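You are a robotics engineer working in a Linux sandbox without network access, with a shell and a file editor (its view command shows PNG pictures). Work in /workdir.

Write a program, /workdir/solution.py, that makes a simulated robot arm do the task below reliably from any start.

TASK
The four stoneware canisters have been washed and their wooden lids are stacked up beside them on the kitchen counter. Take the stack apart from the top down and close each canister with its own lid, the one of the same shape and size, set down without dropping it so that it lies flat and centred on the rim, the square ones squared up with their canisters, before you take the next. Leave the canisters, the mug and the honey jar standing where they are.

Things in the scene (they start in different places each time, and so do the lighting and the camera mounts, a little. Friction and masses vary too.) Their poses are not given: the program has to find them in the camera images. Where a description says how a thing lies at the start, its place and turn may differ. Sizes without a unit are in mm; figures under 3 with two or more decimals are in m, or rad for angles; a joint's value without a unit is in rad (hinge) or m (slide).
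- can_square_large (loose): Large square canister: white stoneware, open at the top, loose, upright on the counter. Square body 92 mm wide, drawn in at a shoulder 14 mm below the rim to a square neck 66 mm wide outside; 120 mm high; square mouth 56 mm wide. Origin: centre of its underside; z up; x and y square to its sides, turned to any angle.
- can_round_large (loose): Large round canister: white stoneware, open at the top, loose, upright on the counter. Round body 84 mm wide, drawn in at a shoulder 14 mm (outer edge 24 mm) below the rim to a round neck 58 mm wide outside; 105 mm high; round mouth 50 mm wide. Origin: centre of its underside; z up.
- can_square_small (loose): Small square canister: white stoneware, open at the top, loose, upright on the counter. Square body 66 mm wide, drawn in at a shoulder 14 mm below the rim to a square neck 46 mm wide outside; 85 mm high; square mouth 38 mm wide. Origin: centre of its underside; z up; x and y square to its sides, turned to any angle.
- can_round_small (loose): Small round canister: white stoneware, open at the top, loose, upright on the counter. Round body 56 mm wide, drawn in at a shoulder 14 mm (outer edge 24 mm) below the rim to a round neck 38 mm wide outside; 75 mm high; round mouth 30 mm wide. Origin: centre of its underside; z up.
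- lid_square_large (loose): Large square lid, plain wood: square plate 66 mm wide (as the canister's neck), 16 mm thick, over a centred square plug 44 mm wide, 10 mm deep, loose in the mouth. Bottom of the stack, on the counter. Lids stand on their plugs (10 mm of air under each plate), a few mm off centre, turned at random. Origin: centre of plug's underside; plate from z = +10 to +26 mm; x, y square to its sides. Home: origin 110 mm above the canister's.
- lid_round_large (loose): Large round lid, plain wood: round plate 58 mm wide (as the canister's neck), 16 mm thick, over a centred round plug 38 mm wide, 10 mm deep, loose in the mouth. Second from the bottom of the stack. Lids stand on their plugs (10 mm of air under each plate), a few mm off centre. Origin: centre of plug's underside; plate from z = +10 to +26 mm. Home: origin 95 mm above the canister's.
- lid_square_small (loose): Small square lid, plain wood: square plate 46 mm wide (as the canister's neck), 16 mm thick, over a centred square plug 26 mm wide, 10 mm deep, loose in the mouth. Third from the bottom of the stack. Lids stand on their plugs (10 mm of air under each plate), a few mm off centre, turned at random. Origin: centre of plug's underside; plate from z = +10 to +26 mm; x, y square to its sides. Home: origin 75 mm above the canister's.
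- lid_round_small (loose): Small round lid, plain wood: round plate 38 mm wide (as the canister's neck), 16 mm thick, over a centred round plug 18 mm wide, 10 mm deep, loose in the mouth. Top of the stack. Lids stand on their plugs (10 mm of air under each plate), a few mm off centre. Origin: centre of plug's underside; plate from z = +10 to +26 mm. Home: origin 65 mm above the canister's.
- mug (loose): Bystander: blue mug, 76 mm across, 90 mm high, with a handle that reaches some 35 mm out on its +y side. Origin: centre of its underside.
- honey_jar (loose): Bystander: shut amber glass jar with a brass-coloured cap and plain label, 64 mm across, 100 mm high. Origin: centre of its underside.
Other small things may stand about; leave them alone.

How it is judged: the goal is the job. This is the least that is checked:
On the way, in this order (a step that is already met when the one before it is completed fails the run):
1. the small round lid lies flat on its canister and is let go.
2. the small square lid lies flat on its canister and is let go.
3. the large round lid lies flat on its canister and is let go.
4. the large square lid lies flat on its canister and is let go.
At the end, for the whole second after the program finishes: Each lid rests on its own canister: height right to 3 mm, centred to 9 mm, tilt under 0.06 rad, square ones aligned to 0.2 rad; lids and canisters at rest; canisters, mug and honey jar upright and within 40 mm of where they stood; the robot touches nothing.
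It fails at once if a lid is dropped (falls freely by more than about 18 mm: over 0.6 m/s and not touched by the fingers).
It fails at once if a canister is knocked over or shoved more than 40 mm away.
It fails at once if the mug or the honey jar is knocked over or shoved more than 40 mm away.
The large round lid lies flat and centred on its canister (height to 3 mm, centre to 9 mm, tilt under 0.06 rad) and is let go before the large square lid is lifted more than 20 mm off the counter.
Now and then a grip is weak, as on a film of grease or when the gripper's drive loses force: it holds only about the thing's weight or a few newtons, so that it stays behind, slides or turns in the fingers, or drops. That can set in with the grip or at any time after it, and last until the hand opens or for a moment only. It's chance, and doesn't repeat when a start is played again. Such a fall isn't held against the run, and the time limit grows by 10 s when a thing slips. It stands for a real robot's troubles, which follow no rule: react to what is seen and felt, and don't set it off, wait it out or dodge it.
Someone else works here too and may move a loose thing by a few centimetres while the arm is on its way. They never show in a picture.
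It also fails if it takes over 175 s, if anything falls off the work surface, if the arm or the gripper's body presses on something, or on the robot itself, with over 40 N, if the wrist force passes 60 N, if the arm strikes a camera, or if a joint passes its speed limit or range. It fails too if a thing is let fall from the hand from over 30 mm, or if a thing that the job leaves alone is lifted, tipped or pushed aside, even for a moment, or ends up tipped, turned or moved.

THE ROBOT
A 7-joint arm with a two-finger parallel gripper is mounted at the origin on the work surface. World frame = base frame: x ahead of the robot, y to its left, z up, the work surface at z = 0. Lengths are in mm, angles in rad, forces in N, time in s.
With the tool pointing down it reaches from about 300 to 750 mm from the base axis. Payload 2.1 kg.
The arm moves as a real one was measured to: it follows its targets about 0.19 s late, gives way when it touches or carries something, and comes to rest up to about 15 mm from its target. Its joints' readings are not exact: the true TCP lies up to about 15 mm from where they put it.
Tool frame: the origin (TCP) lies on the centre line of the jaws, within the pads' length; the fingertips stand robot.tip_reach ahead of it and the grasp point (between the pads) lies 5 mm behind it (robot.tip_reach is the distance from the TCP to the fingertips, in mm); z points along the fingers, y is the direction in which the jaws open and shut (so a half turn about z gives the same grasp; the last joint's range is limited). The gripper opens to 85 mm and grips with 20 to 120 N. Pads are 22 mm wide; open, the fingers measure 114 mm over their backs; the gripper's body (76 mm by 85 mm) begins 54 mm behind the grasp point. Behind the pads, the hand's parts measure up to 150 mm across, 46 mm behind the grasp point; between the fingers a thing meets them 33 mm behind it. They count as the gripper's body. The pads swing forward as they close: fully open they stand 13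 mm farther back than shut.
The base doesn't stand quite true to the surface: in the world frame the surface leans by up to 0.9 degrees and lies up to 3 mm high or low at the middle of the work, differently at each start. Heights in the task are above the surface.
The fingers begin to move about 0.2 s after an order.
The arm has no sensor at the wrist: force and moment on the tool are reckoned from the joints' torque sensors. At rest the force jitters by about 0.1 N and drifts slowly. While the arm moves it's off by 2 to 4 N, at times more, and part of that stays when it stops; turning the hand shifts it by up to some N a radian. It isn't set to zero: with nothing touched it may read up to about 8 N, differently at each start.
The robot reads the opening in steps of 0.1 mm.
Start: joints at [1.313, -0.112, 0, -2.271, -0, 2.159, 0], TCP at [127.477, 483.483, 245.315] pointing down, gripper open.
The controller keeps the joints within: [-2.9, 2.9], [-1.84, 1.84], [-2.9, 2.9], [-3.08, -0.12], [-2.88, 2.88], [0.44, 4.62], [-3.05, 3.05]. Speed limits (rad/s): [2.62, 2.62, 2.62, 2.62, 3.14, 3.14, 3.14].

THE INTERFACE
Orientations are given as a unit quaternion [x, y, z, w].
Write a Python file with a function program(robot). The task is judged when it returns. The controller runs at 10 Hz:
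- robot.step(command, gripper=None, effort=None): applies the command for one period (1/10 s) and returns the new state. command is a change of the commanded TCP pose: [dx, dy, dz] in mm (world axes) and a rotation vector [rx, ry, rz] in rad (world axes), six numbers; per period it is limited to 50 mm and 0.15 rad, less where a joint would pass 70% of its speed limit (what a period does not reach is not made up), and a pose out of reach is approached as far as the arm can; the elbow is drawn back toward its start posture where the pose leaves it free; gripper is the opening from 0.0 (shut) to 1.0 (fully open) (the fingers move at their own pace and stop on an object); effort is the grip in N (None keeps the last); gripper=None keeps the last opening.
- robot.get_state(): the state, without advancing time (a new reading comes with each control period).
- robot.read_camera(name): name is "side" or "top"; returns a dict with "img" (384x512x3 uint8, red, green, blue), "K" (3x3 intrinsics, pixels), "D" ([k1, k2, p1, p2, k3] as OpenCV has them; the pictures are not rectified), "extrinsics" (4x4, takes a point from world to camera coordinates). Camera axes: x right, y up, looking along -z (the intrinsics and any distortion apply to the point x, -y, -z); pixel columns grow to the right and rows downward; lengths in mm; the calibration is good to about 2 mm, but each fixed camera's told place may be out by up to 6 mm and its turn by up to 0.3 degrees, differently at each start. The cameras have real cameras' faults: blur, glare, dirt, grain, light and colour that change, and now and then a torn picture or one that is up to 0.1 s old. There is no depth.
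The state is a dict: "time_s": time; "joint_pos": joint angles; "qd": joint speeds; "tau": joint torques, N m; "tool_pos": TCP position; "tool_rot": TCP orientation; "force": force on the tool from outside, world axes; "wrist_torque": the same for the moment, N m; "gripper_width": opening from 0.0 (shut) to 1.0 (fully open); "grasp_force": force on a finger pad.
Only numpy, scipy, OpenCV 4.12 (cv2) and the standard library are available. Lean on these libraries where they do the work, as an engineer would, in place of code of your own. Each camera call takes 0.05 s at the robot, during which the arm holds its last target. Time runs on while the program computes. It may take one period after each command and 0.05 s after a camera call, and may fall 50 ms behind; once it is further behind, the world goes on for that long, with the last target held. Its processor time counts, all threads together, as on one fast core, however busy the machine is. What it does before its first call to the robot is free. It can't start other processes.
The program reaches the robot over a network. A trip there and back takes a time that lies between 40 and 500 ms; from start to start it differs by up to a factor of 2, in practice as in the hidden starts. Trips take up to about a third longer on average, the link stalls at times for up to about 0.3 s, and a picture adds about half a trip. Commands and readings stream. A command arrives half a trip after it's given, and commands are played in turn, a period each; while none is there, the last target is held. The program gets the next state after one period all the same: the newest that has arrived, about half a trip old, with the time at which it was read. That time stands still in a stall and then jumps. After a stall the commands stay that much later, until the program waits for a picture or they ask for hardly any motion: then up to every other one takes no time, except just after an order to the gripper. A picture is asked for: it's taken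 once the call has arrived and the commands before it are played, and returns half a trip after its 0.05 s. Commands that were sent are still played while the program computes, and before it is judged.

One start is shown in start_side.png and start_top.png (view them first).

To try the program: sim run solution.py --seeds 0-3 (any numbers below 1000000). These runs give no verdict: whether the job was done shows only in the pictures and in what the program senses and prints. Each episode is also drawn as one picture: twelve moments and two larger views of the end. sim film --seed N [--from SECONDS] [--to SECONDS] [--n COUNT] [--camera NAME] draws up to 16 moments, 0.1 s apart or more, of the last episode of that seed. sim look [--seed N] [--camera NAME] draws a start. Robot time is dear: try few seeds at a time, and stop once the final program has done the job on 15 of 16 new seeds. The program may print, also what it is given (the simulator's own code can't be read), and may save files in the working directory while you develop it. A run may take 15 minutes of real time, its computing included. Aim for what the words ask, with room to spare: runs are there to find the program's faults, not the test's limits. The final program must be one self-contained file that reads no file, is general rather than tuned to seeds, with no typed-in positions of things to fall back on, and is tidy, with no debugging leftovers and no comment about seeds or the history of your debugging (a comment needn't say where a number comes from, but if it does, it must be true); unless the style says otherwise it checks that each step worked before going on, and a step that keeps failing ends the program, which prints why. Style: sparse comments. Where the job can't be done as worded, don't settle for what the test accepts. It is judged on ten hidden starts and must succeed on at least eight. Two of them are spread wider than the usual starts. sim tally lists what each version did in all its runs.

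View /workdir/start_side.png

View /workdir/start_top.png

```bash
cd /workdir; ls -la; sim --help; sim run --help; sim look --help; sim film --help; nproc; python3 -c "import sys,numpy,scipy,cv2;print(sys.version,numpy.__version__,scipy.__version__,cv2.__version__)"
```

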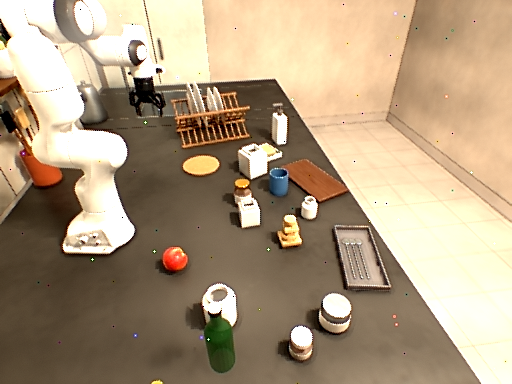

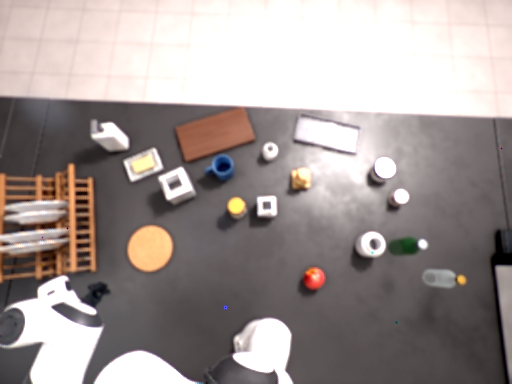

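```text
total 444
drwxr-xr-x  3 agent agent   4096 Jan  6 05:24 .
drwxr-xr-x 23 root  root    4096 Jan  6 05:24 ..
drwxr-xr-x  2 agent agent   4096 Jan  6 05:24 pics
-rw-r--r--  1 agent agent 260322 Jan  1  1970 start_side.png
-rw-r--r--  1 agent agent 179704 Jan  1  1970 start_top.png
usage: sim [-h] {run,look,film,tally} ...

positional arguments:
  {run,look,film,tally}

options:
  -h, --help            show this help message and exit
usage: sim run [-h] [--seeds SEEDS] [--film] program

positional arguments:
  program

options:
  -h, --help     show this help message and exit
  --seeds SEEDS
  --film
usage: sim look [-h] [--seed SEED] [--camera CAMERA]

options:
  -h, --help       show this help message and exit
  --seed SEED
  --camera CAMERA
usage: sim film [-h] [--seed SEED] [--from START] [--to STOP] [--n N]
                [--camera CAMERA]

options:
  -h, --help       show this help message and exit
  --seed SEED
  --from START
  --to STOP
  --n N
  --camera CAMERA
4
3.13.15 (main, Aug  5 2026, 12:25:43) [GCC 15.3.0] 2.3.5 1.16.1 4.12.0
```

```bash
cd /workdir; mkdir -p dev data; cat > dev/grab.py <<'E'
import numpy as np, pickle, time, os
def program(robot):
    s=robot.get_state(); print(s, robot.tip_reach, [a for a in dir(robot) if not a.startswith('_')])
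    out={'state':s,'side':[],'top':[]}
    for i in range(6):
        for c in ('side','top'):
            out[c].append(robot.read_camera(c))
        print(robot.get_state()['time_s'])
    for c in ('side','top'):
        d=out[c][0]; print(c,d.keys(),d['K'],d['D'],d['extrinsics'],np.linalg.inv(d['extrinsics'])[:3,3])
    n=len(os.listdir('/workdir/data'))
    pickle.dump(out,open('/workdir/data/g_%d.pkl'%(time.time()*1000),'wb'))
E
time sim run dev/grab.py --seeds 0; ls data pics; sim look --seed 1; sim tally
```

```text
seed 0: ran (5.22 s)
  peaks (forces smoothed over 0.04 s; joint_speed as a share of its limit): {'wrist_N': 0.03, 'joint_speed': 0.0}
  printed:
    {'time_s': 0.0, 'joint_pos': array([ 1.31299494e+00, -1.12311831e-01,  9.88991780e-06, -2.27466280e+00,
            1.25672736e-07,  2.15924714e+00,  9.58154682e-06]), 'qd': array([-3.93319720e-03, -1.56308884e-03, -3.47904797e-03, -9.48877697e-05,
            1.44473142e-03,  6.42279707e-03,  1.45879545e-03]), 'tau': array([  0.86520287, -29.17696313,   0.71403854,  23.90070391,
             1.02100384,   2.01269309,  -0.13979269]), 'tool_pos': array([127.08846155, 482.01946266, 243.92622845]), 'tool_rot': array([ 0.79213383,  0.61034546, -0.00122901,  0.00094762]), 'force': array([ 2.31760836,  2.7745631 , -4.54023219]), 'wrist_torque': array([ 0.37101033, -0.59802866, -0.17719149]), 'grasp_force': 0.0, 'gripper_width': 0.9998360655737705} 14.0 ['MotionError', 'get_state', 'read_camera', 'step', 'tip_reach']
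    0.5333
    1.1917
    1.825
    2.5333
    3.1667
    3.825
    side dict_keys(['img', 'K', 'D', 'extrinsics']) [[317.2    0.   256.7 ]
     [  0.   317.2  200.22]
     [  0.     0.     1.  ]] [0.0362 0.     0.     0.     0.    ] [[ 9.88779020e-01 -1.49285944e-01  5.45500797e-03 -5.15391916e+02]
     [ 8.12431849e-02  5.68031622e-01  8.18986948e-01 -1.11496990e+02]
     [-1.25361857e-01 -8.09353930e-01  5.73786216e-01 -1.10867656e+03]
     [ 0.00000000e+00  0.00000000e+00  0.00000000e+00  1.00000000e+00]] [ 379.68133124 -910.91868288  730.26937355]
    top dict_keys(['img', 'K', 'D', 'extrinsics']) [[312.56    0.    259.212]
     [  0.    312.12  193.892]
     [  0.      0.      1.   ]] [-0.05513  0.06234 -0.00062  0.00087 -0.02063] [[-2.44422933e-02 -9.99645174e-01 -1.05877902e-02  2.24615520e+01]
     [ 9.75027043e-01 -2.61761965e-02  2.20538141e-01 -5.24450125e+02]
     [-2.20737036e-01 -4.93292390e-03  9.75320884e-01 -1.10282824e+03]
     [ 0.00000000e+00  0.00000000e+00  0.00000000e+00  1.00000000e+00]] [ 268.46702883    3.28530467 1191.51049183]
1 run
data:
g_1799213263458.pkl

pics:
picture: /workdir/pics/look_1.png
version 1, dev/grab.py: 1 runs, on seeds 0; peak wrist force 0 N, highest fall 0 mm, largest shift of a thing to be left alone 0 mm
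The program as it stands hasn't run.

real	0m6.998s
user	0m0.026s
sys	0m0.000s
```

```bash
cd /workdir; mv data/g_* data/s0.pkl; sed -i 's/print(s, robot.*$/pass/; s/^        d=out\[c\]\[0\]; print.*/        print(c,np.linalg.inv(out[c][0]["extrinsics"])[:3,3].round())/; s/^        print(robot.get.*/        pass/; s/range(6)/range(4)/' dev/grab.py; for s in 1 2 3 4 5 6 7 8 9 10 11; do sim run dev/grab.py --seeds $s | tr '\n' ' '; echo; mv data/g_* data/s$s.pkl; done; ls pics
python3 - <<'E'
import pickle,cv2,numpy as np
for c in ('top','side'):
  for k in range(2):
    ims=[pickle.load(open(f'data/s{s}.pkl','rb'))[c][0]['img'][...,::-1] for s in range(6*k,6*k+6)]
    cv2.imwrite(f'dev/m_{c}{k}.png',np.vstack([np.hstack(ims[:3]),np.hstack(ims[3:])]))
E
```

View /workdir/pics/look_1.png

View /workdir/dev/m_top0.png

View /workdir/dev/m_side0.png

View /workdir/dev/m_top1.png

View /workdir/dev/m_side1.png

```text
seed 1: ran (4.37 s)   peaks (forces smoothed over 0.04 s; joint_speed as a share of its limit): {'wrist_N': 0.04, 'joint_speed': 0.0}   printed:     side [ 388. -890.  752.]     top [ 266.   25. 1213.] 1 run 
seed 2: ran (4.3 s)   peaks (forces smoothed over 0.04 s; joint_speed as a share of its limit): {'wrist_N': 0.04, 'joint_speed': 0.0}   printed:     side [ 373. -895.  761.]     top [ 259.   28. 1214.] 1 run 
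seed 3: ran (4.72 s)   peaks (forces smoothed over 0.04 s; joint_speed as a share of its limit): {'wrist_N': 0.05, 'joint_speed': 0.0}   printed:     side [ 348. -884.  727.]     top [ 257.   19. 1210.] 1 run 
seed 4: ran (4.06 s)   peaks (forces smoothed over 0.04 s; joint_speed as a share of its limit): {'wrist_N': 0.04, 'joint_speed': 0.0}   printed:     side [ 401. -916.  771.]     top [ 262.   14. 1219.] 1 run 
seed 5: ran (5.54 s)   peaks (forces smoothed over 0.04 s; joint_speed as a share of its limit): {'wrist_N': 0.05, 'joint_speed': 0.0}   printed:     side [ 362. -903.  742.]     top [ 261.   20. 1200.] 1 run 
seed 6: ran (5.58 s)   peaks (forces smoothed over 0.04 s; joint_speed as a share of its limit): {'wrist_N': 0.04, 'joint_speed': 0.0}   printed:     side [ 388. -906.  750.]     top [ 301.    7. 1208.] 1 run 
seed 7: ran (3.76 s)   peaks (forces smoothed over 0.04 s; joint_speed as a share of its limit): {'wrist_N': 0.03, 'joint_speed': 0.0}   printed:     side [ 356. -918.  745.]     top [ 239.   -0. 1193.] 1 run 
seed 8: ran (5.1 s)   peaks (forces smoothed over 0.04 s; joint_speed as a share of its limit): {'wrist_N': 0.04, 'joint_speed': 0.0}   printed:     side [ 398. -902.  775.]     top [ 289.   34. 1207.] 1 run 
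seed 9: ran (5.39 s)   peaks (forces smoothed over 0.04 s; joint_speed as a share of its limit): {'wrist_N': 0.03, 'joint_speed': 0.0}   printed:     side [ 400. -884.  763.]     top [ 273.   30. 1216.] 1 run 
seed 10: ran (4.48 s)   peaks (forces smoothed over 0.04 s; joint_speed as a share of its limit): {'wrist_N': 0.04, 'joint_speed': 0.0}   printed:     side [ 404. -890.  772.]     top [ 300.    7. 1224.] 1 run 
seed 11: ran (4.12 s)   peaks (forces smoothed over 0.04 s; joint_speed as a share of its limit): {'wrist_N': 0.05, 'joint_speed': 0.0}   printed:     side [ 382. -903.  779.]     top [ 251.   22. 1216.] 1 run 
look_1.png
```

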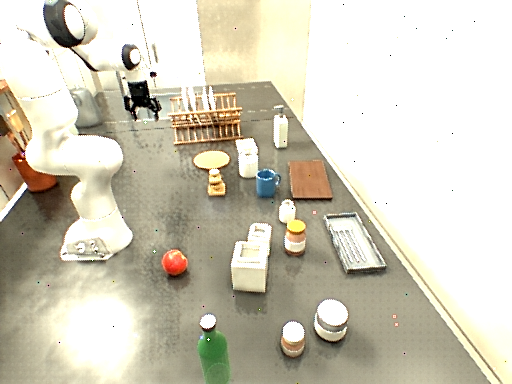

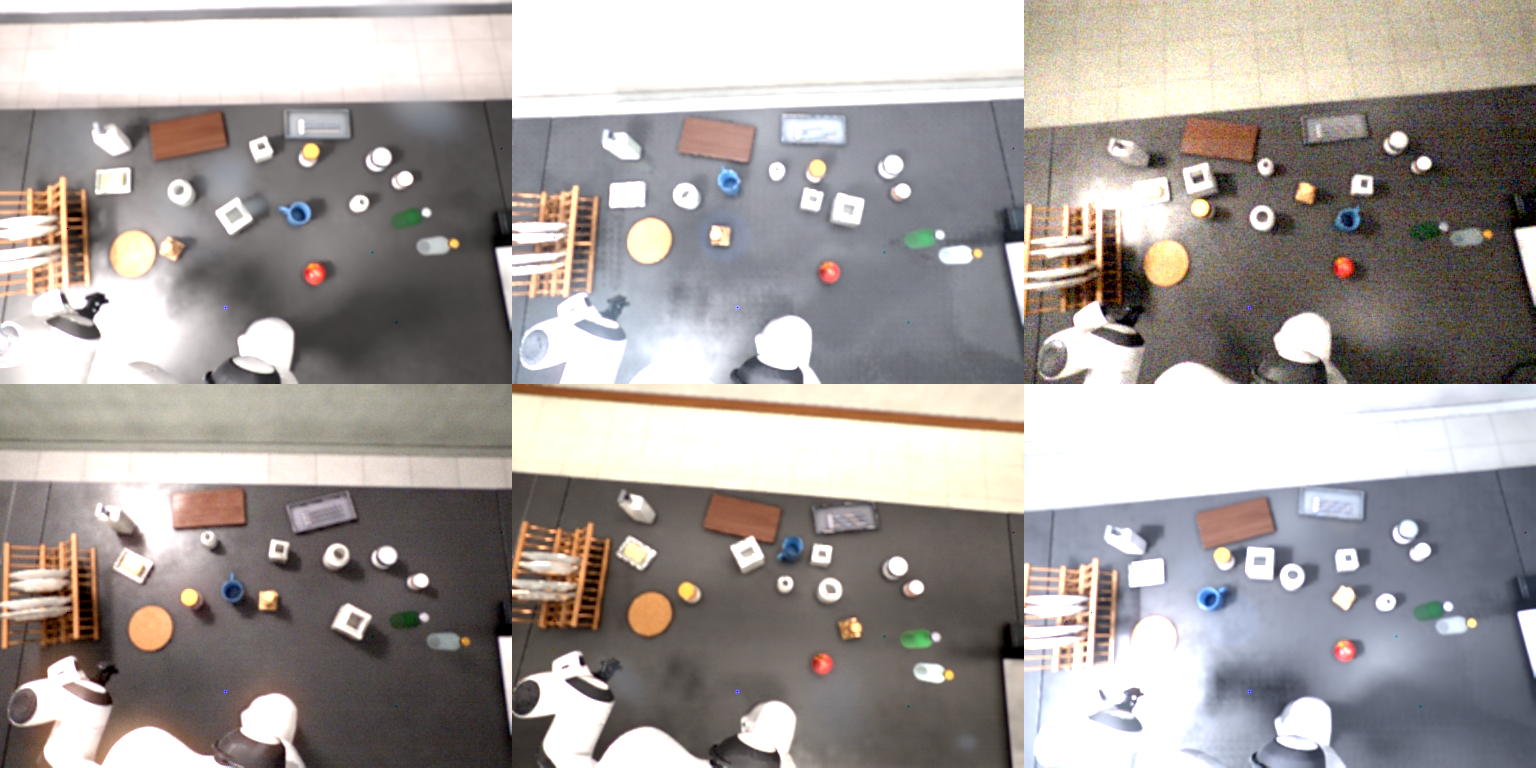

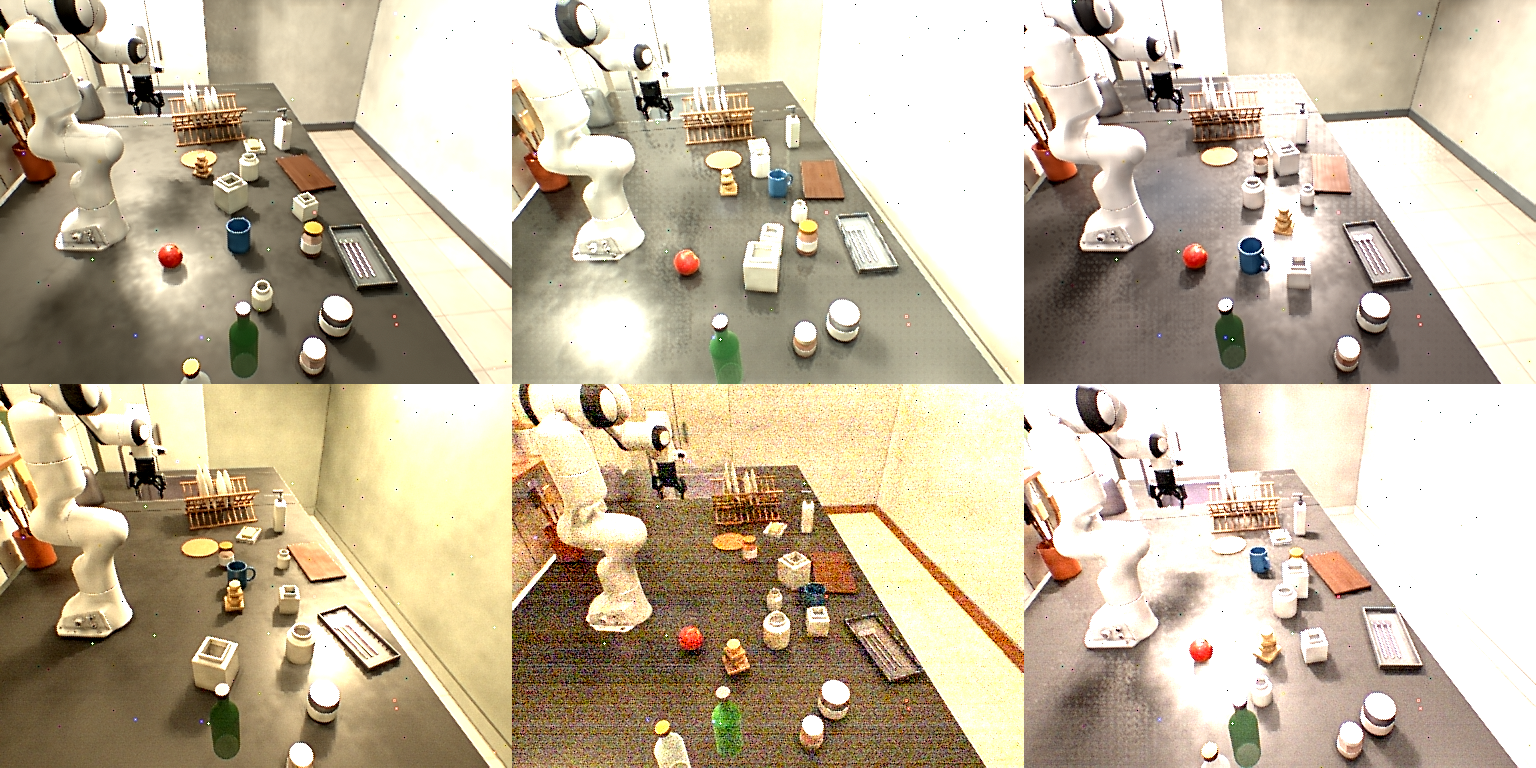

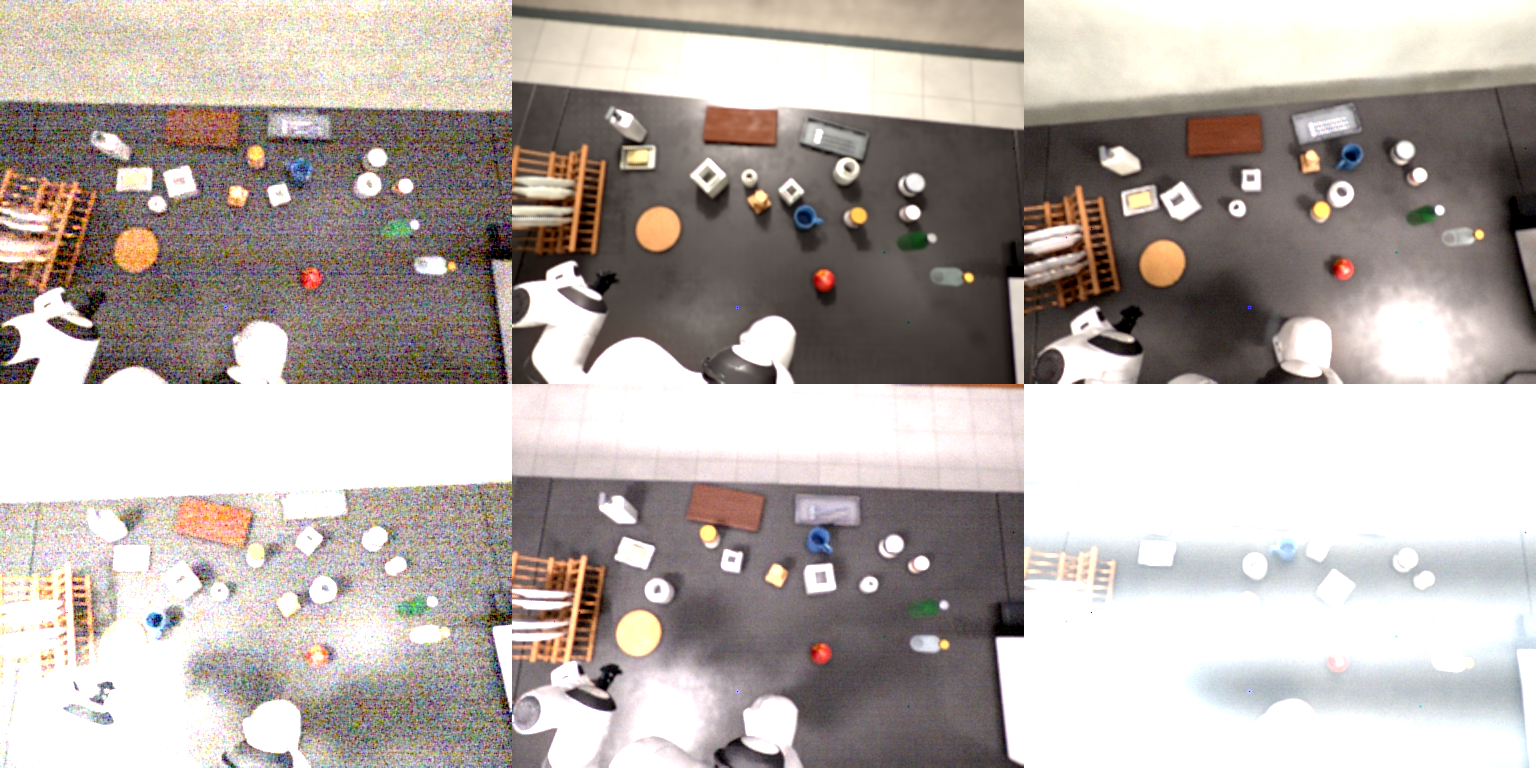

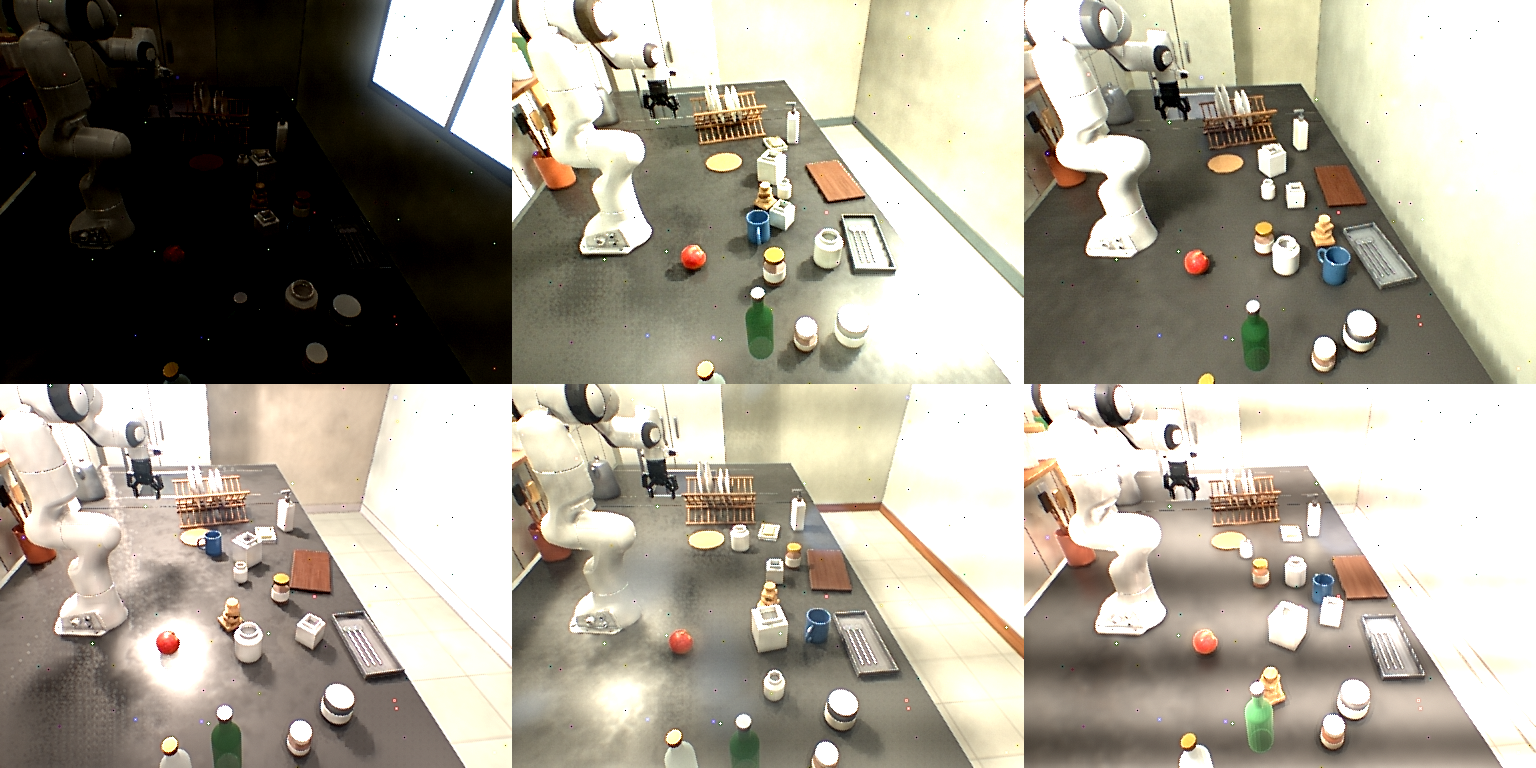

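```bash
cd /workdir; python3 - <<'E'
import pickle,cv2,numpy as np
rows=[]
for s,c in ((11,'top'),(11,'side'),(6,'side'),(9,'top')):
    d=pickle.load(open(f'data/s{s}.pkl','rb'))[c]
    ims=[x['img'][...,::-1] for x in d[:4]]
    if s==6: ims=[(255*(i/255.)**0.45).astype(np.uint8) for i in ims]
    rows.append(np.hstack(ims))
cv2.imwrite('dev/a.png',np.vstack(rows))
rows=[]
for s in (0,3,9):
    d=pickle.load(open(f'data/s{s}.pkl','rb'))
    a=np.mean([x['img'][...,::-1] for x in d['top']],0).astype(np.uint8)[120:280,140:400]
    b=np.mean([x['img'][...,::-1] for x in d['side']],0).astype(np.uint8)[140:320,170:350]
    rows.append(np.hstack([cv2.resize(a,(1040,640),interpolation=cv2.INTER_CUBIC),cv2.resize(b,(640,640),interpolation=cv2.INTER_CUBIC)]))
cv2.imwrite('dev/b.png',np.vstack(rows))
E
```

View /workdir/dev/a.png

View /workdir/dev/b.png

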